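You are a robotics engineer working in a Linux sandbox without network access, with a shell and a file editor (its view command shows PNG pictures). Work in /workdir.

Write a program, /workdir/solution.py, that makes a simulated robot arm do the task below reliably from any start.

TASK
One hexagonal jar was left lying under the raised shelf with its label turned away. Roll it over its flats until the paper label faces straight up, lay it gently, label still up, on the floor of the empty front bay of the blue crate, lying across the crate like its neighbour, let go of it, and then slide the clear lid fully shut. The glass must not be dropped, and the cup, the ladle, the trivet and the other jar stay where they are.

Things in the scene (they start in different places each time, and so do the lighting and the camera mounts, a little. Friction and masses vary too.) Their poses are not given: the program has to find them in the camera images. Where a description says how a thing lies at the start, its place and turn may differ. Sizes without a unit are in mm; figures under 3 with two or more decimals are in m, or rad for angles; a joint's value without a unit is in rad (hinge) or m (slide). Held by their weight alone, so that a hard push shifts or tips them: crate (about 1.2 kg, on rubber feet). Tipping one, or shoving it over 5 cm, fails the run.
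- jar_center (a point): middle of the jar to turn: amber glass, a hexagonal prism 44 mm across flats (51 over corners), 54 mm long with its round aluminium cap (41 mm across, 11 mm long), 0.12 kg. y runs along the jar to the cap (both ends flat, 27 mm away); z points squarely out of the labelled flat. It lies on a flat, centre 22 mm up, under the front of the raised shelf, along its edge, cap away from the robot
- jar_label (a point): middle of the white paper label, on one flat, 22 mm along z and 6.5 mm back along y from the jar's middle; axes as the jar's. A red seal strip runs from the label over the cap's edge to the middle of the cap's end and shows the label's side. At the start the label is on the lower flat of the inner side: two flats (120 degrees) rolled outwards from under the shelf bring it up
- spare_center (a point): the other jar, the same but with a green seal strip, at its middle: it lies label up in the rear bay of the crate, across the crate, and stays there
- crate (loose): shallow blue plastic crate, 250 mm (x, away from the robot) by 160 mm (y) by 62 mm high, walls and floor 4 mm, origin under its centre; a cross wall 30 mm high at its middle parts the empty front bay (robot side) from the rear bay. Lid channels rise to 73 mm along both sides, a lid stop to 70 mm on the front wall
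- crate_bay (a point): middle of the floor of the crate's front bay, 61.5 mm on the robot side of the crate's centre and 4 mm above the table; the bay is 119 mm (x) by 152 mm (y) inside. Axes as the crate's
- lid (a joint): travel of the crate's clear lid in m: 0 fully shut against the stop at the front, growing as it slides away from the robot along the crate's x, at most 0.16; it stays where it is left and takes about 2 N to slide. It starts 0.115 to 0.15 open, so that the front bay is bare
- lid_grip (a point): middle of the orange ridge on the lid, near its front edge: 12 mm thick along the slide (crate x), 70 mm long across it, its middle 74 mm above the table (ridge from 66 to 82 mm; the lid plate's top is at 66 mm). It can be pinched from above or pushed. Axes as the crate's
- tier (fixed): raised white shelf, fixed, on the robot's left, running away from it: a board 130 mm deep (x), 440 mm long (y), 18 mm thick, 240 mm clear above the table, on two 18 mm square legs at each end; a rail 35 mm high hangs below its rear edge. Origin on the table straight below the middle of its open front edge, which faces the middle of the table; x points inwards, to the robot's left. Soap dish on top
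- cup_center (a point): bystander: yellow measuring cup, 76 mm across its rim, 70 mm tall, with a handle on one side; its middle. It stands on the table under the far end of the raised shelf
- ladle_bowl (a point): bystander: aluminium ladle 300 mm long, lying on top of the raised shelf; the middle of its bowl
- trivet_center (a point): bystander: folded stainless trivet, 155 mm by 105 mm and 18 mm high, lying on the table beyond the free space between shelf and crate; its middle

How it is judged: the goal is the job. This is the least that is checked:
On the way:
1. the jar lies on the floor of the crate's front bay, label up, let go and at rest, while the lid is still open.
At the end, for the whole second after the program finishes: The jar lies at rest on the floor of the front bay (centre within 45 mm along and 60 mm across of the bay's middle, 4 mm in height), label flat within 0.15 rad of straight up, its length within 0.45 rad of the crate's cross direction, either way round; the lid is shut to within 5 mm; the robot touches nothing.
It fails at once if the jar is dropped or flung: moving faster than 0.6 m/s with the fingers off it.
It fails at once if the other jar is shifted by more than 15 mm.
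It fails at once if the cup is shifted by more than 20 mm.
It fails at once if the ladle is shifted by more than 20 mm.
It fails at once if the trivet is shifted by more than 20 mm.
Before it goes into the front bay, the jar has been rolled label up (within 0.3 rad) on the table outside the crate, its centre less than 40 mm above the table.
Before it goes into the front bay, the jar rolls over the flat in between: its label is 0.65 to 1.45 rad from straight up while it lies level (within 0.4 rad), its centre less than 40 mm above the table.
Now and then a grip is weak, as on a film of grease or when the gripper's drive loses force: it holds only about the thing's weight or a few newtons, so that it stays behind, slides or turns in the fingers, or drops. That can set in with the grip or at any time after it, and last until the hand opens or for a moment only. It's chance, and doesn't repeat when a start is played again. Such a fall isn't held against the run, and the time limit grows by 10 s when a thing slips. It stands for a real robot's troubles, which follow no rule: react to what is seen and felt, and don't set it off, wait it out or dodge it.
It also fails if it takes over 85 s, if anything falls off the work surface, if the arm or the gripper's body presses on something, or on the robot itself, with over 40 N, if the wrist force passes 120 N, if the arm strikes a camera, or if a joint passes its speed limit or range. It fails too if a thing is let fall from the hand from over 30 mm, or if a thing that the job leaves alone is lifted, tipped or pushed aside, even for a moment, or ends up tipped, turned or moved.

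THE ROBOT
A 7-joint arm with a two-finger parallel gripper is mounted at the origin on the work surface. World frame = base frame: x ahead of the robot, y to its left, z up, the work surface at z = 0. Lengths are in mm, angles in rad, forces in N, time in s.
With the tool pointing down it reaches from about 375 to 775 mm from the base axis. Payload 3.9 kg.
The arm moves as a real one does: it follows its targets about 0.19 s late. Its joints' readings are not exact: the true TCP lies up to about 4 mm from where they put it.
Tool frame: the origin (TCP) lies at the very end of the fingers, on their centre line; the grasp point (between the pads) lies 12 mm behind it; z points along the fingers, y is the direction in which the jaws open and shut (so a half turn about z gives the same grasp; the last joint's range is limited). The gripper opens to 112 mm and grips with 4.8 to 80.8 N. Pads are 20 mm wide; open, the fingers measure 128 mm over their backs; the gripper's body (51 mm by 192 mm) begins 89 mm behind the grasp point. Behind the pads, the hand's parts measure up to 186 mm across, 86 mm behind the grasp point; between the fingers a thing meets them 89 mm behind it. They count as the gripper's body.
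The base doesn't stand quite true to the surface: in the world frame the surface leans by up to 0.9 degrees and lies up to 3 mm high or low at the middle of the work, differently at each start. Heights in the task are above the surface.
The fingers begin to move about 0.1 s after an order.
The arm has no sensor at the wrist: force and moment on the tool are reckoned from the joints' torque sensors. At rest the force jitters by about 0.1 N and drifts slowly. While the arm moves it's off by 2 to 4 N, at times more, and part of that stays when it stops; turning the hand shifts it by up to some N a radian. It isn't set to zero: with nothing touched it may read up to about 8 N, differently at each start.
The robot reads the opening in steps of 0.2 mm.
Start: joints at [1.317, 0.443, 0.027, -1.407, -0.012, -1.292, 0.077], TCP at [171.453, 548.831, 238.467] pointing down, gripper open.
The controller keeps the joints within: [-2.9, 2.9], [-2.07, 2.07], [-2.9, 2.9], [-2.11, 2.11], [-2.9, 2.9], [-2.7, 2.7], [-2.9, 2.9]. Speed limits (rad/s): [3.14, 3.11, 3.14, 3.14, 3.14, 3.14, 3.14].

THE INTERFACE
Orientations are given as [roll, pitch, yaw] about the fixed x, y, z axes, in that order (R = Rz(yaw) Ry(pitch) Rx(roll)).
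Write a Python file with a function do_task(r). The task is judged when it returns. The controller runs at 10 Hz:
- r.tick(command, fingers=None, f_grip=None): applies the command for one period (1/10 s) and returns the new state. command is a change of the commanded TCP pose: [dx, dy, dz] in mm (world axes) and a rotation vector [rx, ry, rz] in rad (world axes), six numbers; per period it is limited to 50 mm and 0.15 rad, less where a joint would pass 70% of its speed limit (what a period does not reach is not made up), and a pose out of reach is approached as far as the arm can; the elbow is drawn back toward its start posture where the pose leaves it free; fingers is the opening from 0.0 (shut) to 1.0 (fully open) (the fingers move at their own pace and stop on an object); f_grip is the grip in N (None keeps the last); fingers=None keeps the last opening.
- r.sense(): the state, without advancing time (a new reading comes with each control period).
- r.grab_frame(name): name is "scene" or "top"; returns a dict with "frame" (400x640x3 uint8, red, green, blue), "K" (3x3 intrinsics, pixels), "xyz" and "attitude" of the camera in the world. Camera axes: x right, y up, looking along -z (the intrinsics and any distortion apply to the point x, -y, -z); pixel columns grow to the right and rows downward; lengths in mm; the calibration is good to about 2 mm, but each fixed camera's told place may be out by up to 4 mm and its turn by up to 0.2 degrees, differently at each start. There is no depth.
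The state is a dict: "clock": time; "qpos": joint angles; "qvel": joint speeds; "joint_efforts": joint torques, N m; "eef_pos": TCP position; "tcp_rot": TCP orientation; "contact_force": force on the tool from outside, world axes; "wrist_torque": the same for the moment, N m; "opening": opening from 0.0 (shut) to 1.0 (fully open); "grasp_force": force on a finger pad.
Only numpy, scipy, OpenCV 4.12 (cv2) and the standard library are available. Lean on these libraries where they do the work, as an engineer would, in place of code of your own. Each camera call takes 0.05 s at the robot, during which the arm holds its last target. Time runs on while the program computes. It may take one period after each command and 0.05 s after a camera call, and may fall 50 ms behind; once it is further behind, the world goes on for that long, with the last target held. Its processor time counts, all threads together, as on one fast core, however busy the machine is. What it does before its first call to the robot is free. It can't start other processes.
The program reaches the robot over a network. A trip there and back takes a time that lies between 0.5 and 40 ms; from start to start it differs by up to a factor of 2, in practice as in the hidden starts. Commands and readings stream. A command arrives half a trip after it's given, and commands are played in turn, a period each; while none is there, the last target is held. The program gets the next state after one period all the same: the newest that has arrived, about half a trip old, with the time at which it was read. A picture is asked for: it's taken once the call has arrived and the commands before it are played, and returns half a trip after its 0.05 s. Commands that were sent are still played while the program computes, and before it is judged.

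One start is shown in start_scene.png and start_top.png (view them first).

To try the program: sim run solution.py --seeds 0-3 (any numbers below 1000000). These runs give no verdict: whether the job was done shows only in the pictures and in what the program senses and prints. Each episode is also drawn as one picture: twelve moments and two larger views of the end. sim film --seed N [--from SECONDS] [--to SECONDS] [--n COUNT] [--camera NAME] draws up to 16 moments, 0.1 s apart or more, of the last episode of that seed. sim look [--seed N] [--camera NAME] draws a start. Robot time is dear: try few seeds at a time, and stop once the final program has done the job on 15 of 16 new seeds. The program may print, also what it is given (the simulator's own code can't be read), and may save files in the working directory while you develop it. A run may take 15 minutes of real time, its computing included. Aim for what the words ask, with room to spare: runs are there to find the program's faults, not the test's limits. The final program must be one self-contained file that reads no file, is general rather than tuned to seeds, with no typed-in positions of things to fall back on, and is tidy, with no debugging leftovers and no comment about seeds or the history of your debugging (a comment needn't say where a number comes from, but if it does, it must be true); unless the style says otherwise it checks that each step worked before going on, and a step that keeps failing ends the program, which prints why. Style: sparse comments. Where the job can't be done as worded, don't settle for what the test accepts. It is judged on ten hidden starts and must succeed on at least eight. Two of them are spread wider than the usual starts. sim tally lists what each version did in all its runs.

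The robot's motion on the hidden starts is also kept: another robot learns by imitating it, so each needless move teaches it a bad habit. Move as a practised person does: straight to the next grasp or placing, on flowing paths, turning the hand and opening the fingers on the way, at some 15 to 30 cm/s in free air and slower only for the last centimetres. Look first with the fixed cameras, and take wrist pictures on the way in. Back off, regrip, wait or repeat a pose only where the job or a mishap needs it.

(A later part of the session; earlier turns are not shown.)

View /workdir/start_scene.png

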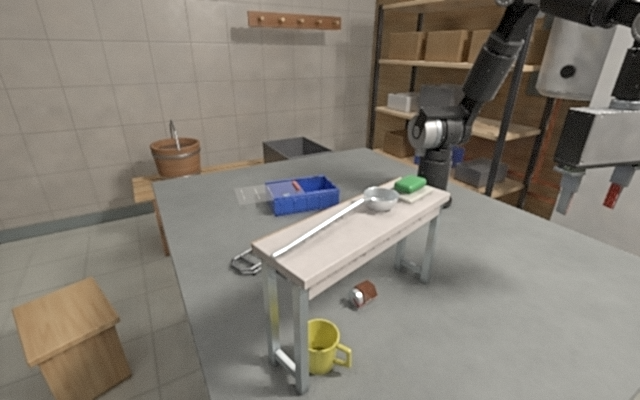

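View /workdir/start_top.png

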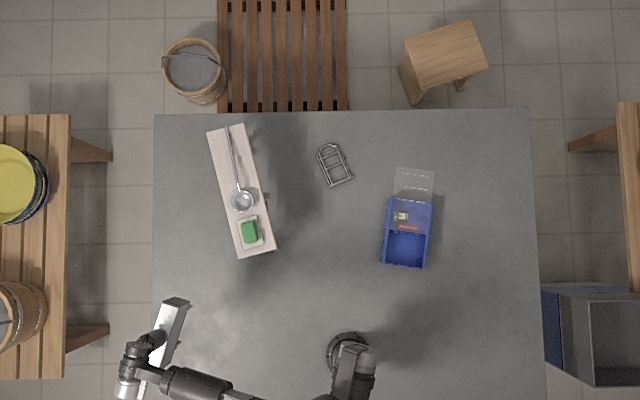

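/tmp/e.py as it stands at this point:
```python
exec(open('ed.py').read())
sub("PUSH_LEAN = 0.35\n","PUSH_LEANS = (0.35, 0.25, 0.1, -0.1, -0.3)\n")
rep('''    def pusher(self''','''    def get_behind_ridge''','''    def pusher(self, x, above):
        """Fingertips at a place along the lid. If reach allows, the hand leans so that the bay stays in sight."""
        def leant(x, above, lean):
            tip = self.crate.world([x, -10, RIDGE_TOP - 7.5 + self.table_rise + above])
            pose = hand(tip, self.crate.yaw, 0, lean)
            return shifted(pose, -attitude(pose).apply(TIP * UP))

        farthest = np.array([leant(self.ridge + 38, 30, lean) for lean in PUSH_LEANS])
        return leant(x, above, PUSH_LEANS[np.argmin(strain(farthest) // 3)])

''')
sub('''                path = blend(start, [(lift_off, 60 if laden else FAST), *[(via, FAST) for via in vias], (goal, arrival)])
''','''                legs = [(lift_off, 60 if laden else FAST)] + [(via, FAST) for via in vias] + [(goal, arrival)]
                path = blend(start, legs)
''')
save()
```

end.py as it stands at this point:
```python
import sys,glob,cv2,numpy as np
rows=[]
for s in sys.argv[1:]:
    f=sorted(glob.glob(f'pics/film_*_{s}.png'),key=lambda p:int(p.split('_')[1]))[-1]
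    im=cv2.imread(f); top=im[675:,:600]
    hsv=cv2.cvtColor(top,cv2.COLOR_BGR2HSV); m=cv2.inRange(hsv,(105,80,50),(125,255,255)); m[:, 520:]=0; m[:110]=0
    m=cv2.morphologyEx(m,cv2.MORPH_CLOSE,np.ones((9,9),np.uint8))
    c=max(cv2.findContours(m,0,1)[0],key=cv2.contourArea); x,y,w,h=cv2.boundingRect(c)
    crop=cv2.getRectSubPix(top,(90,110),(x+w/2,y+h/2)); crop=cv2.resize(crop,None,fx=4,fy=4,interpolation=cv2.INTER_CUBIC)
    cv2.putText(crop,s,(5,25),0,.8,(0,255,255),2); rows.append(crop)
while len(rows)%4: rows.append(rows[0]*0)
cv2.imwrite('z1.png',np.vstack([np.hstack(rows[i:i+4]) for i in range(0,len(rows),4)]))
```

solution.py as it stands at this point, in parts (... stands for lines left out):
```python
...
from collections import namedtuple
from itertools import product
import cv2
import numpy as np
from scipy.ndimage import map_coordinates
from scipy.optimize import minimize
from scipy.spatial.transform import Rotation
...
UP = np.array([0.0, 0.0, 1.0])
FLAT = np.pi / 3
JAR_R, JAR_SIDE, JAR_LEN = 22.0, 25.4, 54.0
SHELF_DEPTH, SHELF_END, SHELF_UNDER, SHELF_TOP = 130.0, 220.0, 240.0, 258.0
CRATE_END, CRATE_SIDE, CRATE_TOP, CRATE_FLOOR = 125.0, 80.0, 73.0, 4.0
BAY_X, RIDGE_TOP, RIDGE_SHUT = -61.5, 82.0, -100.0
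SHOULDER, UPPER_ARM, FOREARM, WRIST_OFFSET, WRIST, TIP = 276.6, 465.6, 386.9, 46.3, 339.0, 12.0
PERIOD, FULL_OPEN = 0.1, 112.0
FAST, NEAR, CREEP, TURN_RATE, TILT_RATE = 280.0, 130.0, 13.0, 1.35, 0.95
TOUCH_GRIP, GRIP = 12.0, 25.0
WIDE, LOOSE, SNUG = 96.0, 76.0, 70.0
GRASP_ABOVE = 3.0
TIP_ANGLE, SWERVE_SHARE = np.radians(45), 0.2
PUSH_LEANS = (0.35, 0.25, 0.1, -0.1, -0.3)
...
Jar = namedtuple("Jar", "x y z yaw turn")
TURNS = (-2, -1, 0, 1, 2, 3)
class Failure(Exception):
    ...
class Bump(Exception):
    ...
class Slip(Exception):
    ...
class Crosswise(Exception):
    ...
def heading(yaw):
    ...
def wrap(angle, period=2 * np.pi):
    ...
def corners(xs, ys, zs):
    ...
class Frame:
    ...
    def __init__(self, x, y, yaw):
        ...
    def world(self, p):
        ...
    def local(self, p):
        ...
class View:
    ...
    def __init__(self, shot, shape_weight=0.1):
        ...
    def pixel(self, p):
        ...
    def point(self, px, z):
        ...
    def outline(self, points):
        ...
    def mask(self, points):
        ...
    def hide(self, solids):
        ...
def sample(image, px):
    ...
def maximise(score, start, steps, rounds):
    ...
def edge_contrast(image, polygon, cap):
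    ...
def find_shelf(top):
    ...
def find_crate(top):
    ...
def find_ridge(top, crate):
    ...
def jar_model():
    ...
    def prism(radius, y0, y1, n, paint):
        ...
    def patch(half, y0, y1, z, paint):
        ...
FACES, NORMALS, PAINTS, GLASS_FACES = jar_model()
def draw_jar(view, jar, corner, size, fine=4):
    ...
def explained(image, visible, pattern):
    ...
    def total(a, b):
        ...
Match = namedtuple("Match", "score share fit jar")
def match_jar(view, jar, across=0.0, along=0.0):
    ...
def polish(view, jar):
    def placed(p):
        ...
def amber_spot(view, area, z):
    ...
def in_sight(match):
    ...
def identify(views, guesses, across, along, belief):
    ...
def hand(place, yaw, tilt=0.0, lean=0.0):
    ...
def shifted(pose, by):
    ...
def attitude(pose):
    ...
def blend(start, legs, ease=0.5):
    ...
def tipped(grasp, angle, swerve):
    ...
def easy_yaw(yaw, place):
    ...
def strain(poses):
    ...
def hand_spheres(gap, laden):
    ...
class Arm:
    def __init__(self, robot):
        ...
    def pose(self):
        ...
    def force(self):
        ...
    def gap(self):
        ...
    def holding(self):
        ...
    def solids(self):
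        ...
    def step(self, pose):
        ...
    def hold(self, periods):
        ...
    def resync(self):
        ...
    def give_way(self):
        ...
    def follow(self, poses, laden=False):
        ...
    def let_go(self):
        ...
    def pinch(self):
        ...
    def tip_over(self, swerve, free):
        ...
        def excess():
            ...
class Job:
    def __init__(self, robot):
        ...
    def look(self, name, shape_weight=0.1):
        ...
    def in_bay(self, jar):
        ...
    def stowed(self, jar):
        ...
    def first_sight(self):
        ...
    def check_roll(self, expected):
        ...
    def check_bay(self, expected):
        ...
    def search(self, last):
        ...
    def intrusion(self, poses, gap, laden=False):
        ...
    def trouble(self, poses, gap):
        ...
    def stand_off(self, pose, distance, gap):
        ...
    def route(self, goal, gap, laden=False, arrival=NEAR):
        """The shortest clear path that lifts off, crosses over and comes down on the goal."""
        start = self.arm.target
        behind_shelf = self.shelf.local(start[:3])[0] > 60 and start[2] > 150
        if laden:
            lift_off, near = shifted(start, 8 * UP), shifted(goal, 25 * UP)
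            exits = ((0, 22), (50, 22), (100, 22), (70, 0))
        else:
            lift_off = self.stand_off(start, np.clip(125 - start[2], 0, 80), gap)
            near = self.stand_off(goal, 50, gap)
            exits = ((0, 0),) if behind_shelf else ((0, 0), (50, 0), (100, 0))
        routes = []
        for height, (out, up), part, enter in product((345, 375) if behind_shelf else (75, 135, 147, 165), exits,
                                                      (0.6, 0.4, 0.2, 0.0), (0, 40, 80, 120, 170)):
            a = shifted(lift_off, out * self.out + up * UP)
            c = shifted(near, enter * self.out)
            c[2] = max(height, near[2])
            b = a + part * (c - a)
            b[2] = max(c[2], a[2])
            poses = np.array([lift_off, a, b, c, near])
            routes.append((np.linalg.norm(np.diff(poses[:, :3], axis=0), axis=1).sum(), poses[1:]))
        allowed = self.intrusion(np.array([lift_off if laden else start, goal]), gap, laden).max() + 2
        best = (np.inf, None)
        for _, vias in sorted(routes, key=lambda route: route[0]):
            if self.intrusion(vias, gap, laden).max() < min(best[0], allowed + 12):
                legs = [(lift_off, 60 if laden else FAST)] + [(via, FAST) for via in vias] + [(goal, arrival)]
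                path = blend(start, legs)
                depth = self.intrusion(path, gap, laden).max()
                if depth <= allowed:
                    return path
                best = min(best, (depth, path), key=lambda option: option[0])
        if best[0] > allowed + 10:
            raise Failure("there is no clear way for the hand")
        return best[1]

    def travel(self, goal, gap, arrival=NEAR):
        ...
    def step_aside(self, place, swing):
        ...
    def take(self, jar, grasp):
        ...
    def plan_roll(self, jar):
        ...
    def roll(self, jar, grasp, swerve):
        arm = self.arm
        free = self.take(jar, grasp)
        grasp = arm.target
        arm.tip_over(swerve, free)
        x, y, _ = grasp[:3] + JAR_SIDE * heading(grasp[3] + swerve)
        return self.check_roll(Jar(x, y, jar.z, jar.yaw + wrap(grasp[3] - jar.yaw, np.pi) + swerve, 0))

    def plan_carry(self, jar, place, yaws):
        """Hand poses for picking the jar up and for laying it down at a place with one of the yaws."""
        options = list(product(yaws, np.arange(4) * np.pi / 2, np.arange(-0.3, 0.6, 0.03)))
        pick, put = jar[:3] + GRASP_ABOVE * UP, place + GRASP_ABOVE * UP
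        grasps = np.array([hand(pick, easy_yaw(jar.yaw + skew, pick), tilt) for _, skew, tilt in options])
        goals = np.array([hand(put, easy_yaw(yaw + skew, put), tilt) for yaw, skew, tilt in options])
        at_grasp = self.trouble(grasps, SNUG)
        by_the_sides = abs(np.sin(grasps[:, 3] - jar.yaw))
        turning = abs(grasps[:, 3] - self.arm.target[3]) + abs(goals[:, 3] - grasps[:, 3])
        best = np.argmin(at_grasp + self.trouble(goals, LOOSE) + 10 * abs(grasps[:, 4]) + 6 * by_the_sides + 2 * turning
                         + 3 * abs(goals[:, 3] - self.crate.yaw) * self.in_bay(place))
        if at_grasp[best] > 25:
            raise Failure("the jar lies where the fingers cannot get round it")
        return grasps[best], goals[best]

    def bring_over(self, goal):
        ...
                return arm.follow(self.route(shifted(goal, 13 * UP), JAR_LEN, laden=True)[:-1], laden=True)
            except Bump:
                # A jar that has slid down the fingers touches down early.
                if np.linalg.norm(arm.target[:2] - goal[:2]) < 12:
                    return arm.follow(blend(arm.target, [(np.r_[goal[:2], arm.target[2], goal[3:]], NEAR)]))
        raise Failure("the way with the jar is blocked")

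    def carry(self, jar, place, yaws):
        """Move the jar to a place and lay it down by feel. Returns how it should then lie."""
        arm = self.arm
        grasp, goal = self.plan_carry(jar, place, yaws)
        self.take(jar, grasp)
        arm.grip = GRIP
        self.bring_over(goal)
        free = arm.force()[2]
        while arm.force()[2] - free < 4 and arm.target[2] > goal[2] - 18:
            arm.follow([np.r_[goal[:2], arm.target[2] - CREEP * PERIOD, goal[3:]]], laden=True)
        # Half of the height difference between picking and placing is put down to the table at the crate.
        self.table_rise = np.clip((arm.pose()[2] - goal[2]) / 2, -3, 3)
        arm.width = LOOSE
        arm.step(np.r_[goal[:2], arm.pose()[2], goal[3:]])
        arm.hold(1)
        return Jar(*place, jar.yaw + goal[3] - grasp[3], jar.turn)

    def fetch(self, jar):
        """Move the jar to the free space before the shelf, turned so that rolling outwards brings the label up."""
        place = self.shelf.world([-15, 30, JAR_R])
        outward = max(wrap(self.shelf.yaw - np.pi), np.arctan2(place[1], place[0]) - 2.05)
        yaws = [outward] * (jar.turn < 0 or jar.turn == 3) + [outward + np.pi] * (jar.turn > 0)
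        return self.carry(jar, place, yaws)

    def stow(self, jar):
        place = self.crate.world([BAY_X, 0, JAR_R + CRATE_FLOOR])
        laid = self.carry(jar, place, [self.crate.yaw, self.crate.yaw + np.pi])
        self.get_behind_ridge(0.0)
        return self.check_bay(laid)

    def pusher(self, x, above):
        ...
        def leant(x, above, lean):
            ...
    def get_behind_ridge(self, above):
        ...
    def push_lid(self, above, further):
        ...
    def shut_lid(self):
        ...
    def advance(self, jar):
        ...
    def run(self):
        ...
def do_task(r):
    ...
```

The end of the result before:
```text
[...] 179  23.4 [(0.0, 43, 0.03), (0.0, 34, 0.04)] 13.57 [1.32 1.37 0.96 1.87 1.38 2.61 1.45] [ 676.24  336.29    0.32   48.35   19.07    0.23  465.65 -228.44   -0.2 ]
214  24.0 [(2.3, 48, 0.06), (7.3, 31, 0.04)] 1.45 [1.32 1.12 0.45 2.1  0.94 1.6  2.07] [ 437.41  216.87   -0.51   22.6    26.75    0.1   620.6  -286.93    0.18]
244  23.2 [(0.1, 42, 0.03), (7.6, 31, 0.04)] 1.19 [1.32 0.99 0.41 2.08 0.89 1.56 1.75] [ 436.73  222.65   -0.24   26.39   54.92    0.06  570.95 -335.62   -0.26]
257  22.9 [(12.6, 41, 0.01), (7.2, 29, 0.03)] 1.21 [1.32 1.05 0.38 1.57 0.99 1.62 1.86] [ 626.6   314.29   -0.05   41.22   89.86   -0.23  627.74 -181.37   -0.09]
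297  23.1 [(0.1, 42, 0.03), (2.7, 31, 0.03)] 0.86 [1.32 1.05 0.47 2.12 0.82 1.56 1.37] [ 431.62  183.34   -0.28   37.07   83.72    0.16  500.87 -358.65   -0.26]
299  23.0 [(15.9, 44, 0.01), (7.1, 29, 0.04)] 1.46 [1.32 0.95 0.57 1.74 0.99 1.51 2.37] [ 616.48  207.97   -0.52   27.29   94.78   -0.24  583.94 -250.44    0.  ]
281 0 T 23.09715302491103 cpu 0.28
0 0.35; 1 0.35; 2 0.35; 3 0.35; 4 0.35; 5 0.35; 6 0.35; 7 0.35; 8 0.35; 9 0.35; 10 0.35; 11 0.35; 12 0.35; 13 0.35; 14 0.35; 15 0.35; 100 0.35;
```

```bash
cd /workdir && cat > stress2.py <<'EOF'
exec(open('stress.py').read().split("def case")[0])
_follow=Arm.follow
def case(n):
    global find_shelf,find_crate,find_ridge
    g=np.random.default_rng(n);U=g.uniform
    sh=Frame(U(430,680),U(130,330),np.pi/2+U(-.45,.3)); cr=Frame(U(460,610),U(-370,-180),U(-.2,.2)); rd=U(13,50)
    jar=Jar(*sh.world([U(28,48),U(-15,80),22]),wrap(sh.yaw-np.pi)+U(-.2,.2),-2)
    if not 420<np.hypot(jar.x,jar.y)<740: return None
    find_shelf=lambda t:sh;find_crate=lambda t:cr;find_ridge=lambda t,c:rd
    Job.first_sight=lambda s:jar
    W=dict(jar=jar,done=False,ev=''); mode=n%4; when=g.integers(0,28)
    _adv=ADV
    def adv(s,j): W['jar']=j; return _adv(s,j)
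    Job.advance=adv
    def cr_(s,e):
        j=W['jar']; side=np.cos(e.yaw-s.arm.target[3])
        t=(j.turn+(1 if side>0 else -1)+2)%6-2
        W['jar']=Jar(*(e[:3]+U(-4,6)*heading(s.arm.target[3])),e.yaw,t)
        if mode==0 and not W['done'] and g.random()<.6: W['done']=True;W['ev']='lost';return s.search(e)
        return W['jar']
    Job.check_roll=cr_
    def search(s,last): s.step_aside(last,.5); return W['jar']
    Job.search=search
    def follow(a,poses,laden=False):
        if laden and mode and not W['done'] and len(poses)>5:
            k=2 if mode==1 else min(when,len(poses)-1)
            _follow(a,poses[:k+1],laden);W['done']=True
            if mode>1:
                p=poses[max(k-2,0)]; z=p[2]>45
                xy=p[:2]+z*U(-30,30,2); l=cr.local([*xy,0])
                if abs(l[1])<108 and l[0]>-153:
                    if abs(l[1])<80 and l[0]>-125: xy=cr.world([np.clip(l[0],-92,-31),np.clip(l[1],-46,46),0])[:2]
                    else: xy=cr.world([l[0],110,0])[:2]
                j=Jar(*xy,22,p[3]+z*U(-.6,.6),int(g.integers(-2,4))*z)
                W['jar']=j._replace(z=22+4*(abs(cr.local(j[:3])[1])<80 and cr.local(j[:3])[0]>-125));W['ev']='drop sh%s cr%s %.1f t%d'%(sh.local(j[:3])[:2].round(),cr.local(j[:3])[:2].round(),j.yaw,j.turn)
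            raise Slip
        return _follow(a,poses,laden)
    Arm.follow=follow
    f=Fake(d);LOG.clear();msg=''
    try: Job(f).run()
    except (Failure,Bump) as e: msg=repr(e)
    Q=np.array(f.Q) if f.Q else np.zeros((2,7))
    return msg,round(f.t,1),[l[0] if l[0]!='X' else l for l in LOG],(abs(np.diff(Q,axis=0)).max()*10).round(2),abs(Q).max(0),mode,W['ev']
ADV=Job.advance
if __name__=='__main__':
    from multiprocessing import Pool
    N=range(int(sys.argv[1]))
    with Pool() as P: res=P.map(case,N)
    tot=bad=0
    for n,r in zip(N,res):
        if r is None: continue
        tot+=1;bad+=bool(r[0])
        if r[0] or r[1]>60 or max(l for l in r[2])>12 or r[3]>2.2 or r[4][3]>2.12 or r[4][6]>2.85: print(n,*r)
    print(tot,bad,'T',np.mean([r[1] for r in res if r and not r[0]]))
EOF
python3 stress2.py 240 | cut -c1-330
```

```text
multiprocessing.pool.RemoteTraceback: 
"""
Traceback (most recent call last):
  File "/workdir/stress2.py", line 40, in case
    try: Job(f).run()
         ~~~~~~~~~~^^
  File "<string>", line 834, in run
  File "/workdir/stress2.py", line 13, in adv
    def adv(s,j): W['jar']=j; return _adv(s,j)
                                     ~~~~^^^^^
  File "<string>", line 821, in advance
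  File "<string>", line 741, in fetch
TypeError: can't multiply sequence by non-int of type 'numpy.bool'
"""

The above exception was the direct cause of the following exception:

Traceback (most recent call last):
  File "/workdir/stress2.py", line 48, in <module>
    with Pool() as P: res=P.map(case,N)
                          ~~~~~^^^^^^^^
TypeError: can't multiply sequence by non-int of type 'numpy.bool'
```

```bash
cd /workdir && sed -i 's/int(g.integers(-2,4))\*z/int(g.integers(-2,4)*z)/' stress2.py; python3 stress2.py 240 | cut -c1-330
```

```text
6  42.8 [0.5, 2.3, 0.0, 0.5, 19.0, 0.0] 1.7 [1.32 0.99 0.49 1.93 1.09 1.55 1.86] 2 drop sh[-346.   23.] cr[-31.  46.] 0.1 t-2
10 Failure('there is no clear way for the hand') 15.1 [1.8, 5.4, 0.0, ('X', array([ 514.31, -164.56,  170.  ,   -1.2 ,    0.  ,    0.  ]), array([672.02, 151.23,  25.  ,  -2.26,   0.18,   0.  ]), array([0., 0.]))] 1.14 [1.32 1.32 0.28 1.61 0.83 1.89 1.25] 2 drop sh[-21.   0.] cr[126. 447.] -0.7 t2
18  40.1 [2.8, 6.9, 0.0, 13.0, 20.0, 0.0] 1.6 [1.32 1.02 0.52 1.94 1.1  1.59 1.98] 2 drop sh[-431.  -10.] cr[-34.  39.] -0.6 t-1
26 Failure('there is no clear way for the hand') 25.1 [0.6, 8.1, 0.0, 2.3, 20.0, ('X', array([519.43, 174.72,   8.5 ,   1.42,  -0.15,   0.  ]), array([519.43, 174.72,  25.  ,  -1.73,   0.2 ,   0.  ]), array([0., 0.]))] 1.43 [1.32 0.99 0.45 2.   1.08 1.52 2.03] 2 drop sh[-397. -117.] cr[-61. -18.] -0.3 t1
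39 Failure('there is no clear way for the hand') 23.5 [0.0, 8.6, 0.0, 0.0, 20.0, ('X', array([522.11, 234.  ,   8.51,   1.51,  -0.15,   0.  ]), array([522.11, 234.  ,  25.  ,  -1.63,   0.2 ,   0.  ]), array([0., 0.]))] 1.86 [1.32 0.98 0.64 2.09 1.14 1.54 1.98] 3 drop sh[-172.   54.] cr[-18. 359.] -1.4 t2
46  46.4 [1.9, 0.0, 0.0, 1.3, 17.5, 0.0] 1.57 [1.32 1.07 0.47 1.83 1.11 1.65 1.88] 2 drop sh[-351.  108.] cr[-90.   9.] 0.2 t3
54  29.7 [4.0, 5.3, 4.6, 5.2, 5.3] 1.56 [1.32 1.04 0.41 2.12 1.13 1.64 1.98] 2 drop sh[-15.  50.] cr[-123.  590.] -1.5 t0
58  42.2 [3.4, 8.8, 0.0, 0.0, 20.0, 20.0, 5.8] 1.91 [1.32 1.01 0.51 2.1  1.08 1.6  1.83] 2 drop sh[-329.  -24.] cr[-75. 182.] -0.7 t1
66 Failure('there is no clear way for the hand') 25.5 [2.6, 8.1, 0.0, 0.2, 20.0, ('X', array([627.47, 266.27,   8.48,   1.49,  -0.15,   0.  ]), array([627.47, 266.27,  25.  ,  -1.65,   0.2 ,   0.  ]), array([0., 0.]))] 1.15 [1.32 1.13 0.41 1.78 0.98 1.69 1.83] 2 drop sh[-585.  -78.] cr[-49. -15.] -0.1 t2
70  40.3 [1.9, 8.2, 0.0, 0.0, 20.0, 0.0] 1.91 [1.32 0.97 0.52 2.01 1.04 1.52 2.05] 2 drop sh[-170.   52.] cr[-171.  346.] -1.5 t-2
71  46.7 [1.1, 0.0, 0.0, 0.0, 0.9, 0.0, 0.0] 1.71 [1.32 0.98 0.63 2.13 1.1  1.58 1.64] 3 drop sh[-326.   42.] cr[-107.  222.] -1.1 t2
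75  28.6 [1.1, 8.8, 0.0, 3.1, 18.0] 1.24 [1.32 1.03 0.45 2.09 0.88 1.58 1.42] 3 drop sh[-315.   24.] cr[-84.  46.] 0.6 t0
78  43.5 [0.0, 3.7, 0.0, 0.0, 12.1, 0.0] 1.76 [1.32 1.03 0.52 1.84 1.1  1.62 1.93] 2 drop sh[-158.   10.] cr[-58. 457.] -1.5 t3
82 Failure('there is no clear way for the hand') 24.1 [3.7, 6.6, 0.0, 0.0, 20.0, ('X', array([646.39, 295.05,   8.49,   1.52,  -0.15,   0.  ]), array([646.39, 295.05,  25.  ,  -1.62,   0.2 ,   0.  ]), array([0., 0.]))] 1.81 [1.32 1.08 0.62 1.83 1.05 1.6  2.1 ] 2 drop sh[-293.   47.] cr[  2. 330.] -1.1 t1
86  43.1 [0.4, 0.0, 0.0, 0.0, 13.9, 0.0] 1.72 [1.32 0.99 0.38 1.76 1.04 1.61 1.64] 2 drop sh[-429.  137.] cr[-60.  42.] 0.2 t-2
87  45.0 [1.9, 5.7, 0.0, 0.0, 20.0, 0.0] 1.59 [1.32 1.05 0.49 1.84 1.01 1.55 2.12] 3 drop sh[-308.    6.] cr[-97. 275.] -0.5 t3
95  37.7 [0.0, 8.4, 0.0, 0.0, 20.0, 6.4] 1.67 [1.32 1.05 0.5  1.83 1.1  1.57 2.05] 3 drop sh[-175.    9.] cr[-13. 439.] -0.9 t-1
126 Failure('there is no clear way for the hand') 24.2 [0.0, 2.5, 0.0, 0.0, 20.0, ('X', array([398.07, 316.23,   8.49,   1.76,  -0.15,   0.  ]), array([398.07, 316.23,  25.  ,  -1.38,   0.2 ,   0.  ]), array([0.5, 0. ]))] 1.38 [1.32 1.04 0.6  2.23 1.08 1.6  2.44] 2 drop sh[-328. -185.] cr[-177.  266.] -1.0 t2
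127  44.5 [2.8, 7.1, 0.0, 0.0, 12.4, 7.4] 1.65 [1.32 1.07 0.44 2.11 1.08 1.57 1.78] 3 drop sh[-76.   1.] cr[-155.  414.] -1.7 t3
135  43.9 [0.2, 0.0, 0.0, 4.7, 18.0, 0.0, 0.0] 1.62 [1.32 1.1  0.48 1.74 0.88 1.65 1.71] 3 drop sh[-449.  107.] cr[-51.  46.] -0.6 t1
142  42.5 [1.1, 8.1, 0.0, 13.0, 18.0, 0.0, 7.6] 1.54 [1.32 1.   0.5  2.18 0.83 1.56 1.61] 2 drop sh[-280.  -75.] cr[-67. 110.] -0.5 t1
147  44.4 [1.4, 0.0, 0.0, 9.0, 14.9, 0.0, 0.0] 1.34 [1.32 1.13 0.38 1.93 1.06 1.7  1.79] 3 drop sh[-520.  237.] cr[-88. -25.] 0.4 t1
150  43.0 [1.0, 0.0, 0.0, 0.0, 13.6, 9.8, 0.0] 2.07 [1.32 0.94 0.48 2.14 1.12 1.59 1.82] 2 drop sh[-367.   23.] cr[-34. 193.] -0.2 t1
159  42.4 [0.0, 6.3, 0.0, 1.6, 19.0, 0.0] 1.78 [1.32 1.16 0.49 1.94 1.02 1.66 1.92] 3 drop sh[-402.   88.] cr[-31.  46.] -0.3 t-2
162  40.2 [1.0, 8.1, 0.0, 5.9, 18.0, 5.7] 1.49 [1.32 1.06 0.41 2.05 0.83 1.56 1.66] 2 drop sh[-504.  -67.] cr[-48.  46.] -0.3 t-1
167  46.1 [1.8, 8.3, 0.0, 0.4, 0.4, 0.0, 0.0] 2.53 [1.32 0.99 0.94 2.44 0.98 1.59 2.37] 3 drop sh[-118.   75.] cr[-119.  357.] -1.4 t2
171  39.7 [0.0, 8.4, 0.0, 6.3, 12.6, 0.0] 1.81 [1.32 0.96 0.5  2.05 1.04 1.58 1.87] 3 drop sh[-459.   14.] cr[-78.  39.] 0.3 t-1
178 Failure('there is no clear way for the hand') 25.5 [1.6, 8.4, 0.0, 0.5, 19.8, ('X', array([586.67, 138.74,   8.47,   1.32,  -0.15,   0.  ]), array([586.67, 138.74,  25.  ,  -1.82,   0.2 ,   0.  ]), array([0., 0.]))] 1.43 [1.32 1.1  0.41 1.79 0.99 1.57 1.84] 2 drop sh[-454. -128.] cr[-35.  -7.] -0.0 t2
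187  45.4 [0.2, 1.8, 0.0, 0.0, 0.9, 0.0, 0.0] 1.83 [1.32 0.96 0.6  2.15 1.08 1.57 1.73] 3 drop sh[-179.    0.] cr[-18. 230.] -0.9 t2
194  44.0 [0.0, 8.7, 0.0, 0.0, 20.0, 0.0] 1.67 [1.32 1.09 0.48 1.74 0.99 1.6  1.97] 2 drop sh[-133.   43.] cr[123. 452.] -0.9 t3
198 Failure('there is no clear way for the hand') 23.7 [0.1, 8.7, 0.0, 0.0, 20.0, ('X', array([596.21, 291.66,   8.51,   1.55,  -0.15,   0.  ]), array([596.21, 291.66,  25.  ,  -1.6 ,   0.2 ,   0.  ]), array([0., 0.]))] 1.72 [1.32 1.12 0.61 1.88 0.98 1.63 1.84] 2 drop sh[-335.  -53.] cr[ 37. 181.] -1.0 t1
199  46.5 [0.6, 8.5, 0.0, 13.0, 20.0, 0.0] 1.82 [1.32 1.03 0.5  1.89 1.01 1.55 2.09] 3 drop sh[-506.  -40.] cr[-31.  41.] -0.3 t3
203  42.0 [2.1, 6.6, 0.0, 4.0, 20.0, 2.6] 1.64 [1.32 1.02 0.48 1.77 1.1  1.66 1.91] 3 drop sh[-557.  -42.] cr[-42. -17.] 0.7 t-1
206  46.2 [1.3, 2.5, 0.0, 0.4, 18.7, 15.9, 0.0] 1.48 [1.32 1.28 0.53 1.93 0.81 1.89 1.62] 2 drop sh[-58.  76.] cr[ 29. 339.] -0.9 t2
211  47.7 [0.0, 4.7, 0.0, 0.5, 18.5, 11.8, 0.0] 1.63 [1.32 1.04 0.37 1.96 1.16 1.59 1.82] 3 drop sh[-514. -118.] cr[-51.  -2.] -0.3 t2
214 Failure('there is no clear way for the hand') 25.3 [0.0, 6.4, 0.0, 1.9, 20.0, ('X', array([420.13, 212.55,   8.5 ,   1.56,  -0.15,   0.  ]), array([420.13, 212.55,  25.  ,  -1.58,   0.2 ,   0.  ]), array([0., 0.]))] 1.4 [1.32 0.94 0.4  2.1  1.02 1.54 2.01] 2 drop sh[-421. -284.] cr[-51.   2.] 0.4 t2
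215  38.4 [0.0, 0.0, 0.0, 0.0, 18.0, 0.0] 1.73 [1.32 1.17 0.32 1.65 0.84 1.76 1.35] 3 drop sh[-249.  185.] cr[-54. 110.] -0.0 t-1
234  51.3 [0.8, 3.8, 0.0, 0.0, 12.6, 3.5, 0.0] 1.73 [1.32 1.04 0.37 1.93 1.03 1.61 1.82] 2 drop sh[-508.   61.] cr[-52.  21.] 0.1 t3
230 9 T 31.829411764705885
```

```bash
cd /workdir && cat > /tmp/e.py <<'EOF'
exec(open('ed.py').read())
sub("else ((0, 0), (50, 0), (100, 0))","else ((0, 0), (50, 0), (100, 0), (160, 0))")
sub('''    def plan_carry(self, jar, place, yaws):
        """Hand poses for picking the jar up and for laying it down at a place with one of the yaws."""''',
'''    def plan_carry(self, jar, place, yaws, next_yaw):
        """Hand poses for picking the jar up and for laying it down at a place with one of the yaws."""''')
rep('''        by_the_sides = ''','''        if at_grasp[best] > 25''','''        at_goal = np.maximum(self.trouble(goals, LOOSE), self.intrusion(goals + hand(38 * UP, 0), JAR_LEN))
        by_the_sides = abs(np.sin(grasps[:, 3] - jar.yaw))
        turning = abs(grasps[:, 3] - self.arm.target[3]) + abs(goals[:, 3] - grasps[:, 3])
        turning += 1.5 * abs(goals[:, 3] - next_yaw)
        best = np.argmin(at_grasp + at_goal + 10 * abs(grasps[:, 4]) + 6 * by_the_sides + 2 * turning)
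''')
sub("def carry(self, jar, place, yaws):","def carry(self, jar, place, yaws, next_yaw):")
sub("self.plan_carry(jar, place, yaws)","self.plan_carry(jar, place, yaws, next_yaw)")
sub("return self.carry(jar, place, yaws)","return self.carry(jar, place, yaws, outward)")
sub("[self.crate.yaw, self.crate.yaw + np.pi])","[self.crate.yaw, self.crate.yaw + np.pi], self.crate.yaw)")
sub("self.shelf.world([-15, 30, JAR_R])","self.shelf.world([-50, 35, JAR_R])")
save()
EOF
python3 /tmp/e.py; python3 stress2.py 240 | cut -c1-330
```

```text
6  42.9 [0.5, 2.3, 0.0, 0.0, 19.0, 0.0] 1.65 [1.32 0.99 0.56 1.95 1.09 1.55 2.09] 2 drop sh[-346.   23.] cr[-31.  46.] 0.1 t-2
10  44.4 [1.8, 5.4, 0.0, 20.0, 20.0, 0.0] 1.42 [1.32 1.32 0.52 1.9  0.83 1.89 2.04] 2 drop sh[-21.   0.] cr[126. 447.] -0.7 t2
18  39.9 [2.8, 6.9, 0.0, 13.0, 15.8, 0.0] 1.8 [1.32 1.02 0.55 1.97 1.1  1.59 1.99] 2 drop sh[-431.  -10.] cr[-34.  39.] -0.6 t-1
46  46.5 [1.9, 0.0, 0.0, 0.9, 17.0, 0.9] 1.54 [1.32 1.07 0.5  1.91 1.11 1.65 2.03] 2 drop sh[-351.  108.] cr[-90.   9.] 0.2 t3
54  29.7 [4.0, 5.3, 4.6, 5.2, 5.3] 1.56 [1.32 1.04 0.41 2.12 1.13 1.64 1.98] 2 drop sh[-15.  50.] cr[-123.  590.] -1.5 t0
75  28.6 [1.1, 8.8, 0.0, 3.1, 18.0] 1.24 [1.32 1.03 0.45 2.09 0.88 1.58 1.42] 3 drop sh[-315.   24.] cr[-84.  46.] 0.6 t0
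86  43.0 [0.4, 0.0, 0.0, 0.0, 13.9, 0.0] 1.75 [1.32 0.99 0.41 1.83 1.04 1.61 1.81] 2 drop sh[-429.  137.] cr[-60.  42.] 0.2 t-2
126  45.6 [0.0, 2.5, 0.0, 0.0, 20.0, 7.7] 1.57 [1.32 1.12 0.58 2.07 1.08 1.6  2.44] 2 drop sh[-328. -185.] cr[-177.  266.] -1.0 t2
127  45.8 [2.8, 7.1, 0.0, 0.0, 1.4, 0.9, 0.4] 2.07 [1.32 1.07 0.44 2.12 1.08 1.57 2.08] 3 drop sh[-76.   1.] cr[-155.  414.] -1.7 t3
135  43.7 [0.2, 0.0, 0.0, 2.7, 18.0, 0.0, 0.0] 1.62 [1.32 1.1  0.4  1.76 0.88 1.65 1.55] 3 drop sh[-449.  107.] cr[-51.  46.] -0.6 t1
142  42.3 [1.1, 8.1, 0.0, 9.9, 18.0, 0.0, 0.0] 1.54 [1.32 1.   0.42 2.19 0.83 1.56 1.45] 2 drop sh[-280.  -75.] cr[-67. 110.] -0.5 t1
147  41.5 [1.4, 0.0, 0.0, 4.9, 14.9, 0.0] 1.46 [1.32 1.13 0.49 1.82 1.06 1.7  2.19] 3 drop sh[-520.  237.] cr[-88. -25.] 0.4 t1
159  42.4 [0.0, 6.3, 0.0, 1.8, 19.0, 0.0] 1.72 [1.32 1.16 0.56 1.94 1.02 1.66 2.11] 3 drop sh[-402.   88.] cr[-31.  46.] -0.3 t-2
162  40.3 [1.0, 8.1, 0.0, 0.1, 18.0, 0.0] 1.62 [1.32 1.06 0.41 2.11 0.83 1.56 1.91] 2 drop sh[-504.  -67.] cr[-48.  46.] -0.3 t-1
167 Failure('there is no clear way for the hand') 15.1 [1.8, 8.3, 0.0, ('X', array([ 529.24, -107.28,  170.  ,   -1.12,    0.  ,    0.  ]), array([381.83, 143.47,  25.  ,   1.7 ,   0.3 ,   0.  ]), array([0.  , 0.44]))] 1.64 [1.32 0.99 0.39 2.06 0.98 1.59 1.78] 3 drop sh[-118.   75.] cr[-119.  357.] -1.4 t2
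178  45.4 [1.6, 8.4, 0.0, 1.8, 14.6, 0.0] 1.61 [1.32 1.1  0.6  1.88 1.   1.57 2.49] 2 drop sh[-454. -128.] cr[-35.  -7.] -0.0 t2
199  46.3 [0.6, 8.5, 0.0, 13.0, 19.0, 0.0] 1.81 [1.32 1.03 0.51 1.89 1.01 1.55 2.09] 3 drop sh[-506.  -40.] cr[-31.  41.] -0.3 t3
206 Failure('there is no clear way for the hand') 15.1 [1.3, 2.5, 0.0, ('X', array([ 510.16, -177.02,  170.  ,   -1.02,    0.  ,    0.  ]), array([589.9 , 129.83,  25.  ,   2.25,  -0.  ,   0.  ]), array([0., 0.]))] 1.48 [1.32 1.28 0.26 1.61 0.81 1.89 1.18] 2 drop sh[-58.  76.] cr[ 29. 339.] -0.9 t2
214  45.8 [0.0, 6.4, 0.0, 0.0, 0.9, 3.9] 1.63 [1.32 1.1  0.42 2.17 1.02 1.61 2.06] 2 drop sh[-421. -284.] cr[-51.   2.] 0.4 t2
215  38.3 [0.0, 0.0, 0.0, 0.0, 18.0, 0.0] 1.73 [1.32 1.19 0.35 1.72 0.84 1.76 1.44] 3 drop sh[-249.  185.] cr[-54. 110.] -0.0 t-1
230 2 T 32.021929824561404
```

```bash
cd /workdir && python3 stress.py 300 | tail -1; awk 'length>120{print FILENAME": "FNR}' solution.py; sim run solution.py --seeds 100; sim run solution.py --seeds 104-107; python3 end.py 100 104 105 106 107
```

View /workdir/z1.png

```text
281 0 T 23.098220640569394 cpu 0.39
seed 100: ran (23.79 s, 0.19 s of it while the program computed)
  peaks (forces smoothed over 0.04 s; joint_speed as a share of its limit): {'wrist_N': 20.77, 'joint_speed': 0.37}
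seed 100 drawn, picture: /workdir/pics/film_48_100.png
1 run
seed 104: ran (22.79 s, 0.17 s of it while the program computed)
  peaks (forces smoothed over 0.04 s; joint_speed as a share of its limit): {'wrist_N': 35.12, 'joint_speed': 0.43}
seed 105: ran (23.04 s, 0.09 s of it while the program computed)
  peaks (forces smoothed over 0.04 s; joint_speed as a share of its limit): {'wrist_N': 20.67, 'joint_speed': 0.37}
seed 106: ran (22.88 s, 0.22 s of it while the program computed)
  peaks (forces smoothed over 0.04 s; joint_speed as a share of its limit): {'wrist_N': 18.41, 'joint_speed': 0.37}
seed 107: ran (23.02 s, 0.19 s of it while the program computed)
  peaks (forces smoothed over 0.04 s; joint_speed as a share of its limit): {'wrist_N': 17.25, 'joint_speed': 0.31}
seed 104 drawn, picture: /workdir/pics/film_52_104.png
seed 105 drawn, picture: /workdir/pics/film_52_105.png
seed 106 drawn, picture: /workdir/pics/film_52_106.png
seed 107 drawn, picture: /workdir/pics/film_52_107.png
4 run
```

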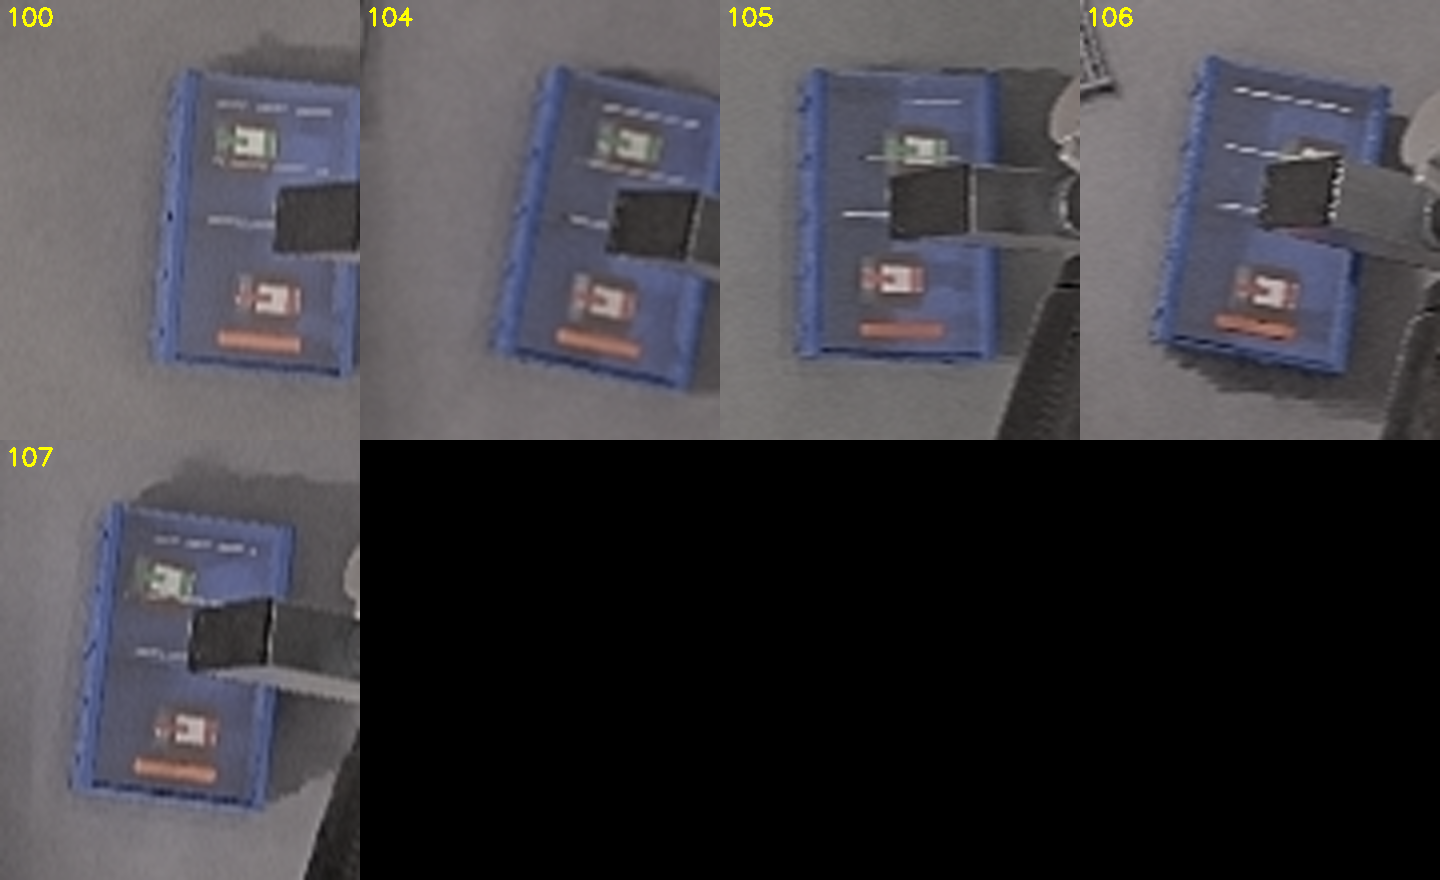

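```bash
cd /workdir && sim run solution.py --seeds 108-111 | grep -v drawn; python3 end.py 108 109 110 111
```

View /workdir/z1.png

```text
seed 108: ran (23.57 s, 0.24 s of it while the program computed)
  peaks (forces smoothed over 0.04 s; joint_speed as a share of its limit): {'wrist_N': 17.99, 'joint_speed': 0.45}
seed 109: ran (23.25 s, 0.2 s of it while the program computed)
  peaks (forces smoothed over 0.04 s; joint_speed as a share of its limit): {'wrist_N': 40.0, 'joint_speed': 0.38}
seed 110: ran (22.57 s, 0.11 s of it while the program computed)
  peaks (forces smoothed over 0.04 s; joint_speed as a share of its limit): {'wrist_N': 23.62, 'joint_speed': 0.48}
seed 111: ran (22.86 s, 0.11 s of it while the program computed)
  peaks (forces smoothed over 0.04 s; joint_speed as a share of its limit): {'wrist_N': 14.97, 'joint_speed': 0.44}
4 run
```

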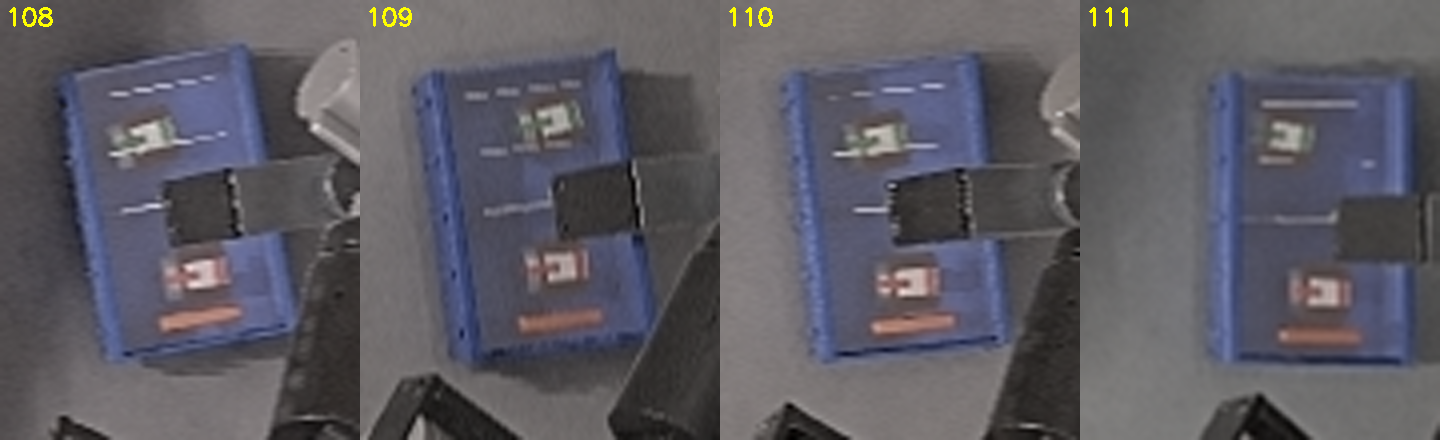

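```bash
cd /workdir && sim run solution.py --seeds 112-115 | grep -v drawn; python3 end.py 112 113 114 115
```

View /workdir/z1.png

```text
seed 112: ran (23.31 s, 0.06 s of it while the program computed)
  peaks (forces smoothed over 0.04 s; joint_speed as a share of its limit): {'wrist_N': 27.66, 'joint_speed': 0.39}
seed 113: ran (22.91 s, 0.07 s of it while the program computed)
  peaks (forces smoothed over 0.04 s; joint_speed as a share of its limit): {'wrist_N': 17.71, 'joint_speed': 0.4}
seed 114: ran (27.02 s, 0.13 s of it while the program computed)
  peaks (forces smoothed over 0.04 s; joint_speed as a share of its limit): {'wrist_N': 26.28, 'joint_speed': 0.39}
seed 115: ran (22.94 s, 0.18 s of it while the program computed)
  peaks (forces smoothed over 0.04 s; joint_speed as a share of its limit): {'wrist_N': 36.23, 'joint_speed': 0.38}
4 run
```

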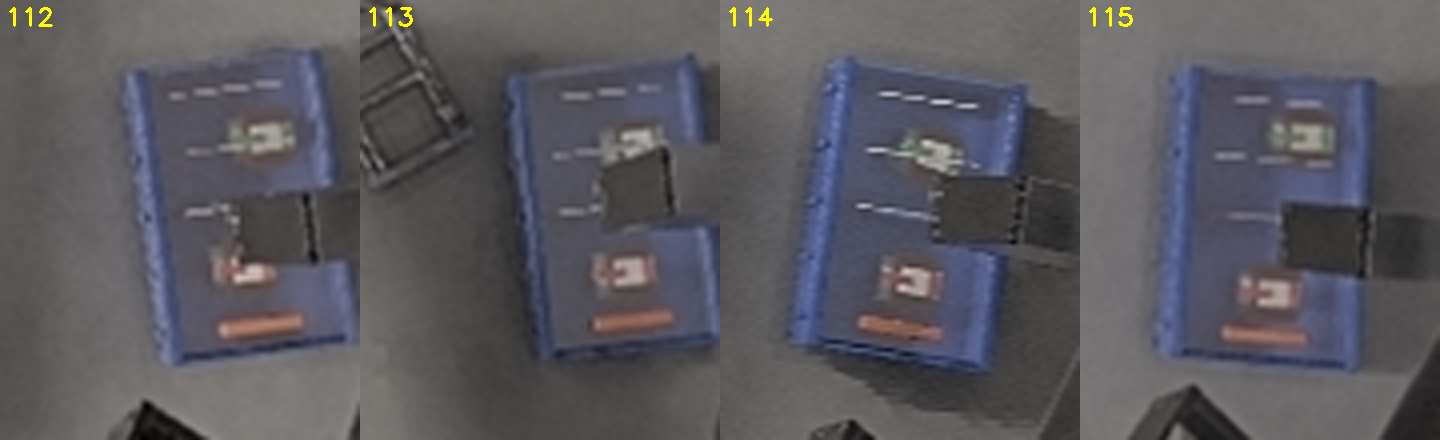

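```bash
cd /workdir && ls pics/*_114.png; cp pics/film_*_114.png z3.png; sim run solution.py --seeds 116-119 | grep -v drawn; python3 end.py 116 117 118 119; sim tally | tail -4
```

View /workdir/z3.png

View /workdir/z1.png

```text
pics/film_60_114.png
seed 116: ran (22.07 s, 0.14 s of it while the program computed)
  peaks (forces smoothed over 0.04 s; joint_speed as a share of its limit): {'wrist_N': 22.53, 'joint_speed': 0.39}
seed 117: ran (23.38 s, 0.14 s of it while the program computed)
  peaks (forces smoothed over 0.04 s; joint_speed as a share of its limit): {'wrist_N': 33.91, 'joint_speed': 0.47}
seed 118: ran (23.34 s, 0.18 s of it while the program computed)
  peaks (forces smoothed over 0.04 s; joint_speed as a share of its limit): {'wrist_N': 27.26, 'joint_speed': 0.34}
seed 119: ran (24.82 s, 0.2 s of it while the program computed)
  peaks (forces smoothed over 0.04 s; joint_speed as a share of its limit): {'wrist_N': 28.51, 'joint_speed': 0.46}
4 run
version 16, dbg.py: 1 runs, on seeds 14; peak wrist force 42 N, highest fall 0 mm, largest shift of a thing to be left alone 2 mm
version 17, solution.py: 4 runs, on seeds 100-103; peak wrist force 22 N, highest fall 0 mm, largest shift of a thing to be left alone 2 mm
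version 18, dbg.py: 1 runs, on seeds 100; peak wrist force 22 N, highest fall 0 mm, largest shift of a thing to be left alone 0 mm
version 19, solution.py as it stands: 17 runs, on seeds 100,104-119; peak wrist force 40 N, highest fall 4 mm, largest shift of a thing to be left alone 2 mm
```

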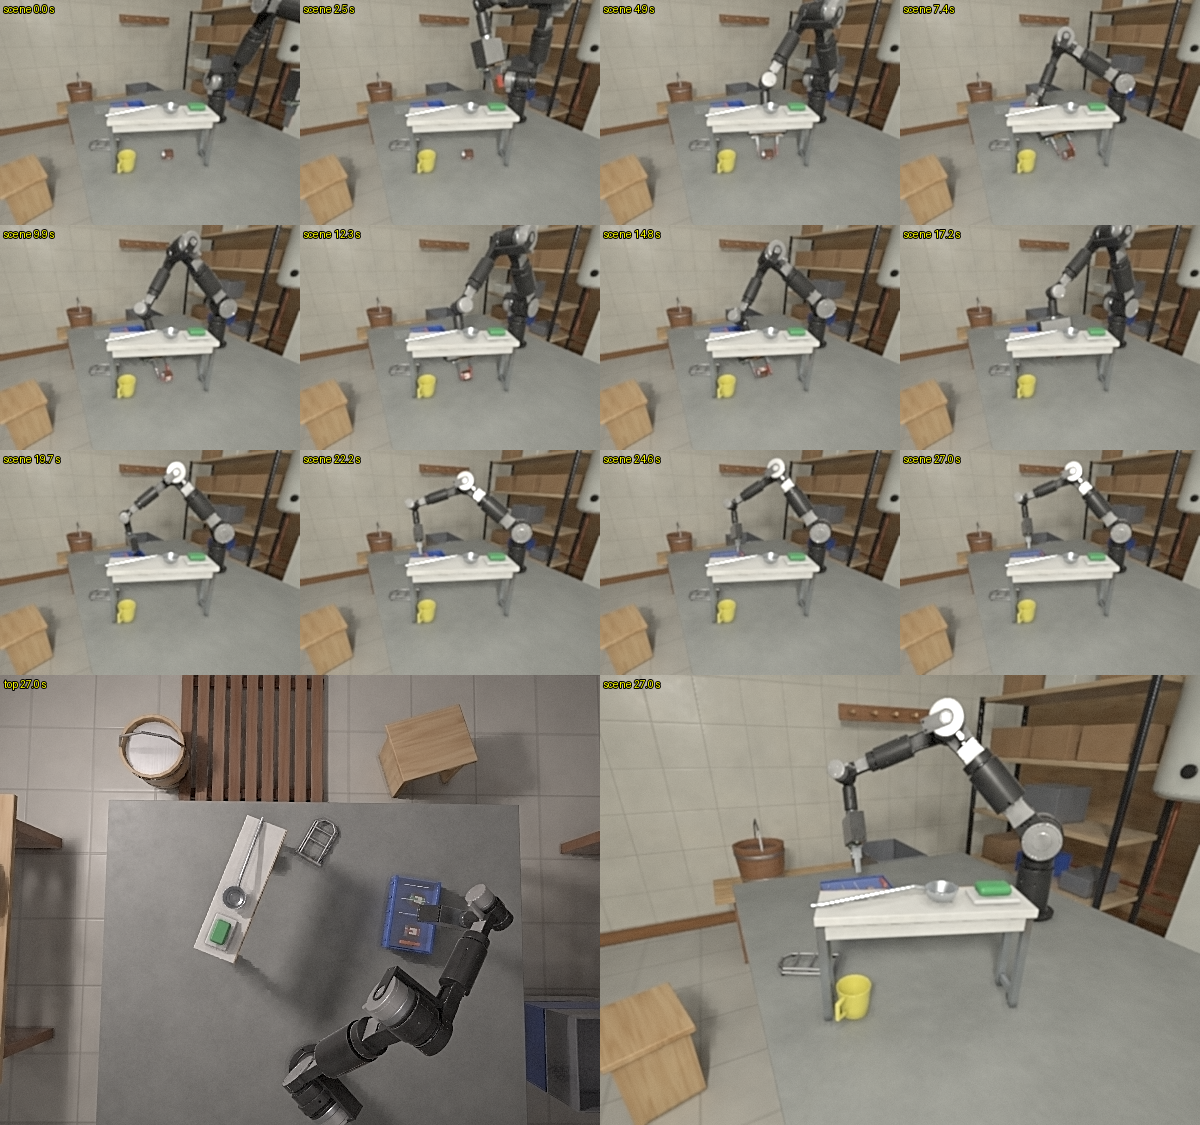

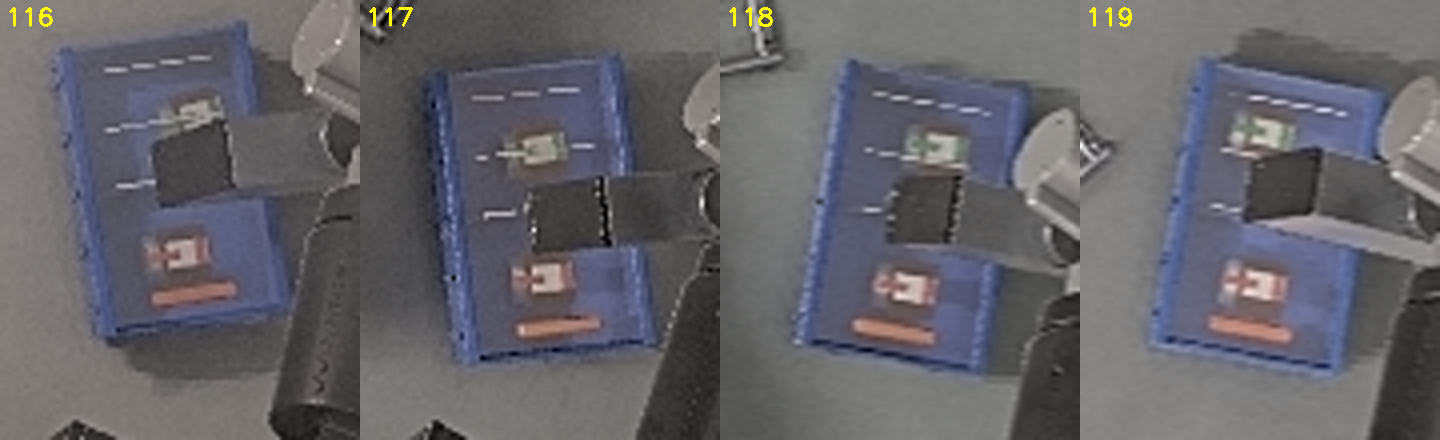

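```bash
cd /workdir && sim film --seed 114 --from 5 --to 16.25 --n 16 --camera scene; grep -n -i -e seed -e debug -e "open(" -e print solution.py; wc -l solution.py
```

```text
picture: /workdir/pics/part_2_114.png
843:        print("Stopped:", failure)
845:        print("Stopped: the hand met something on the way")
845 solution.py
```

View /workdir/pics/part_2_114.png

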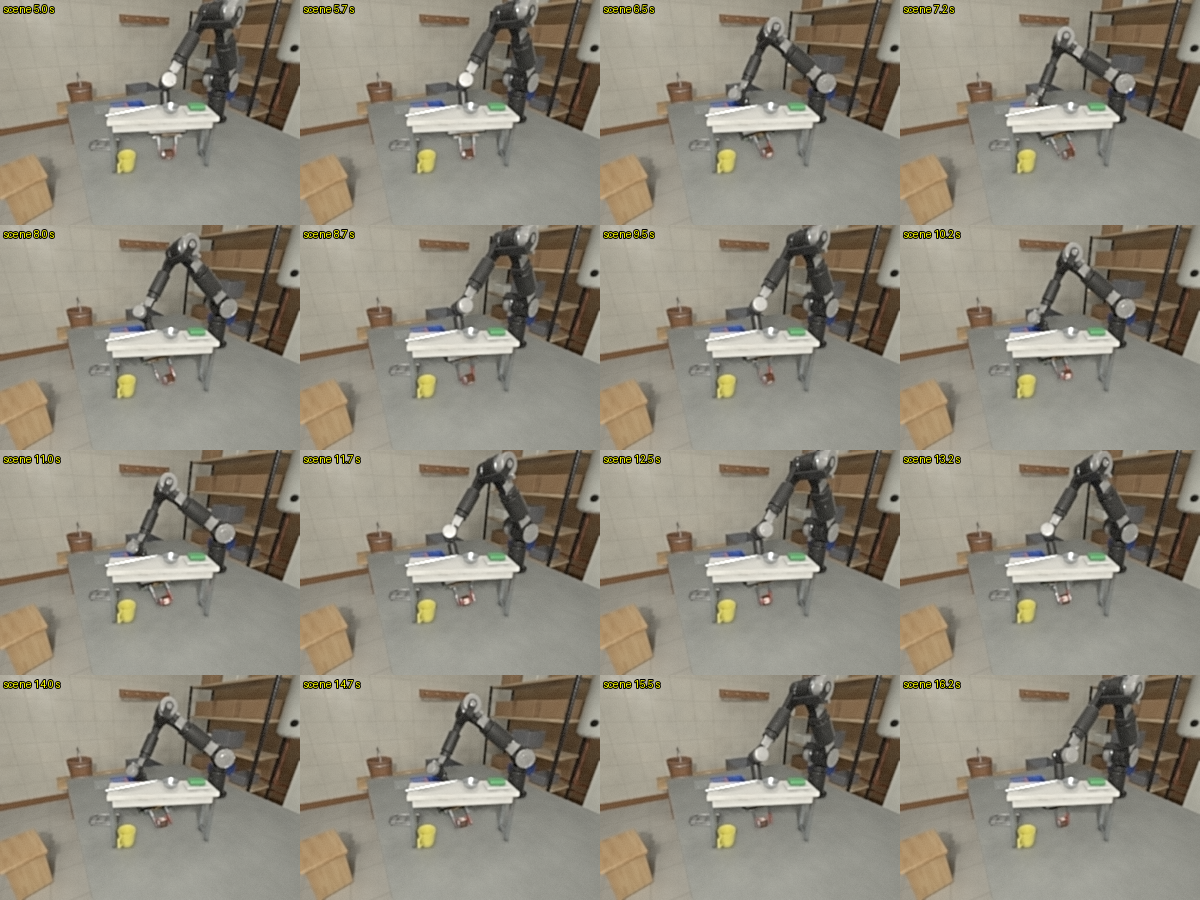

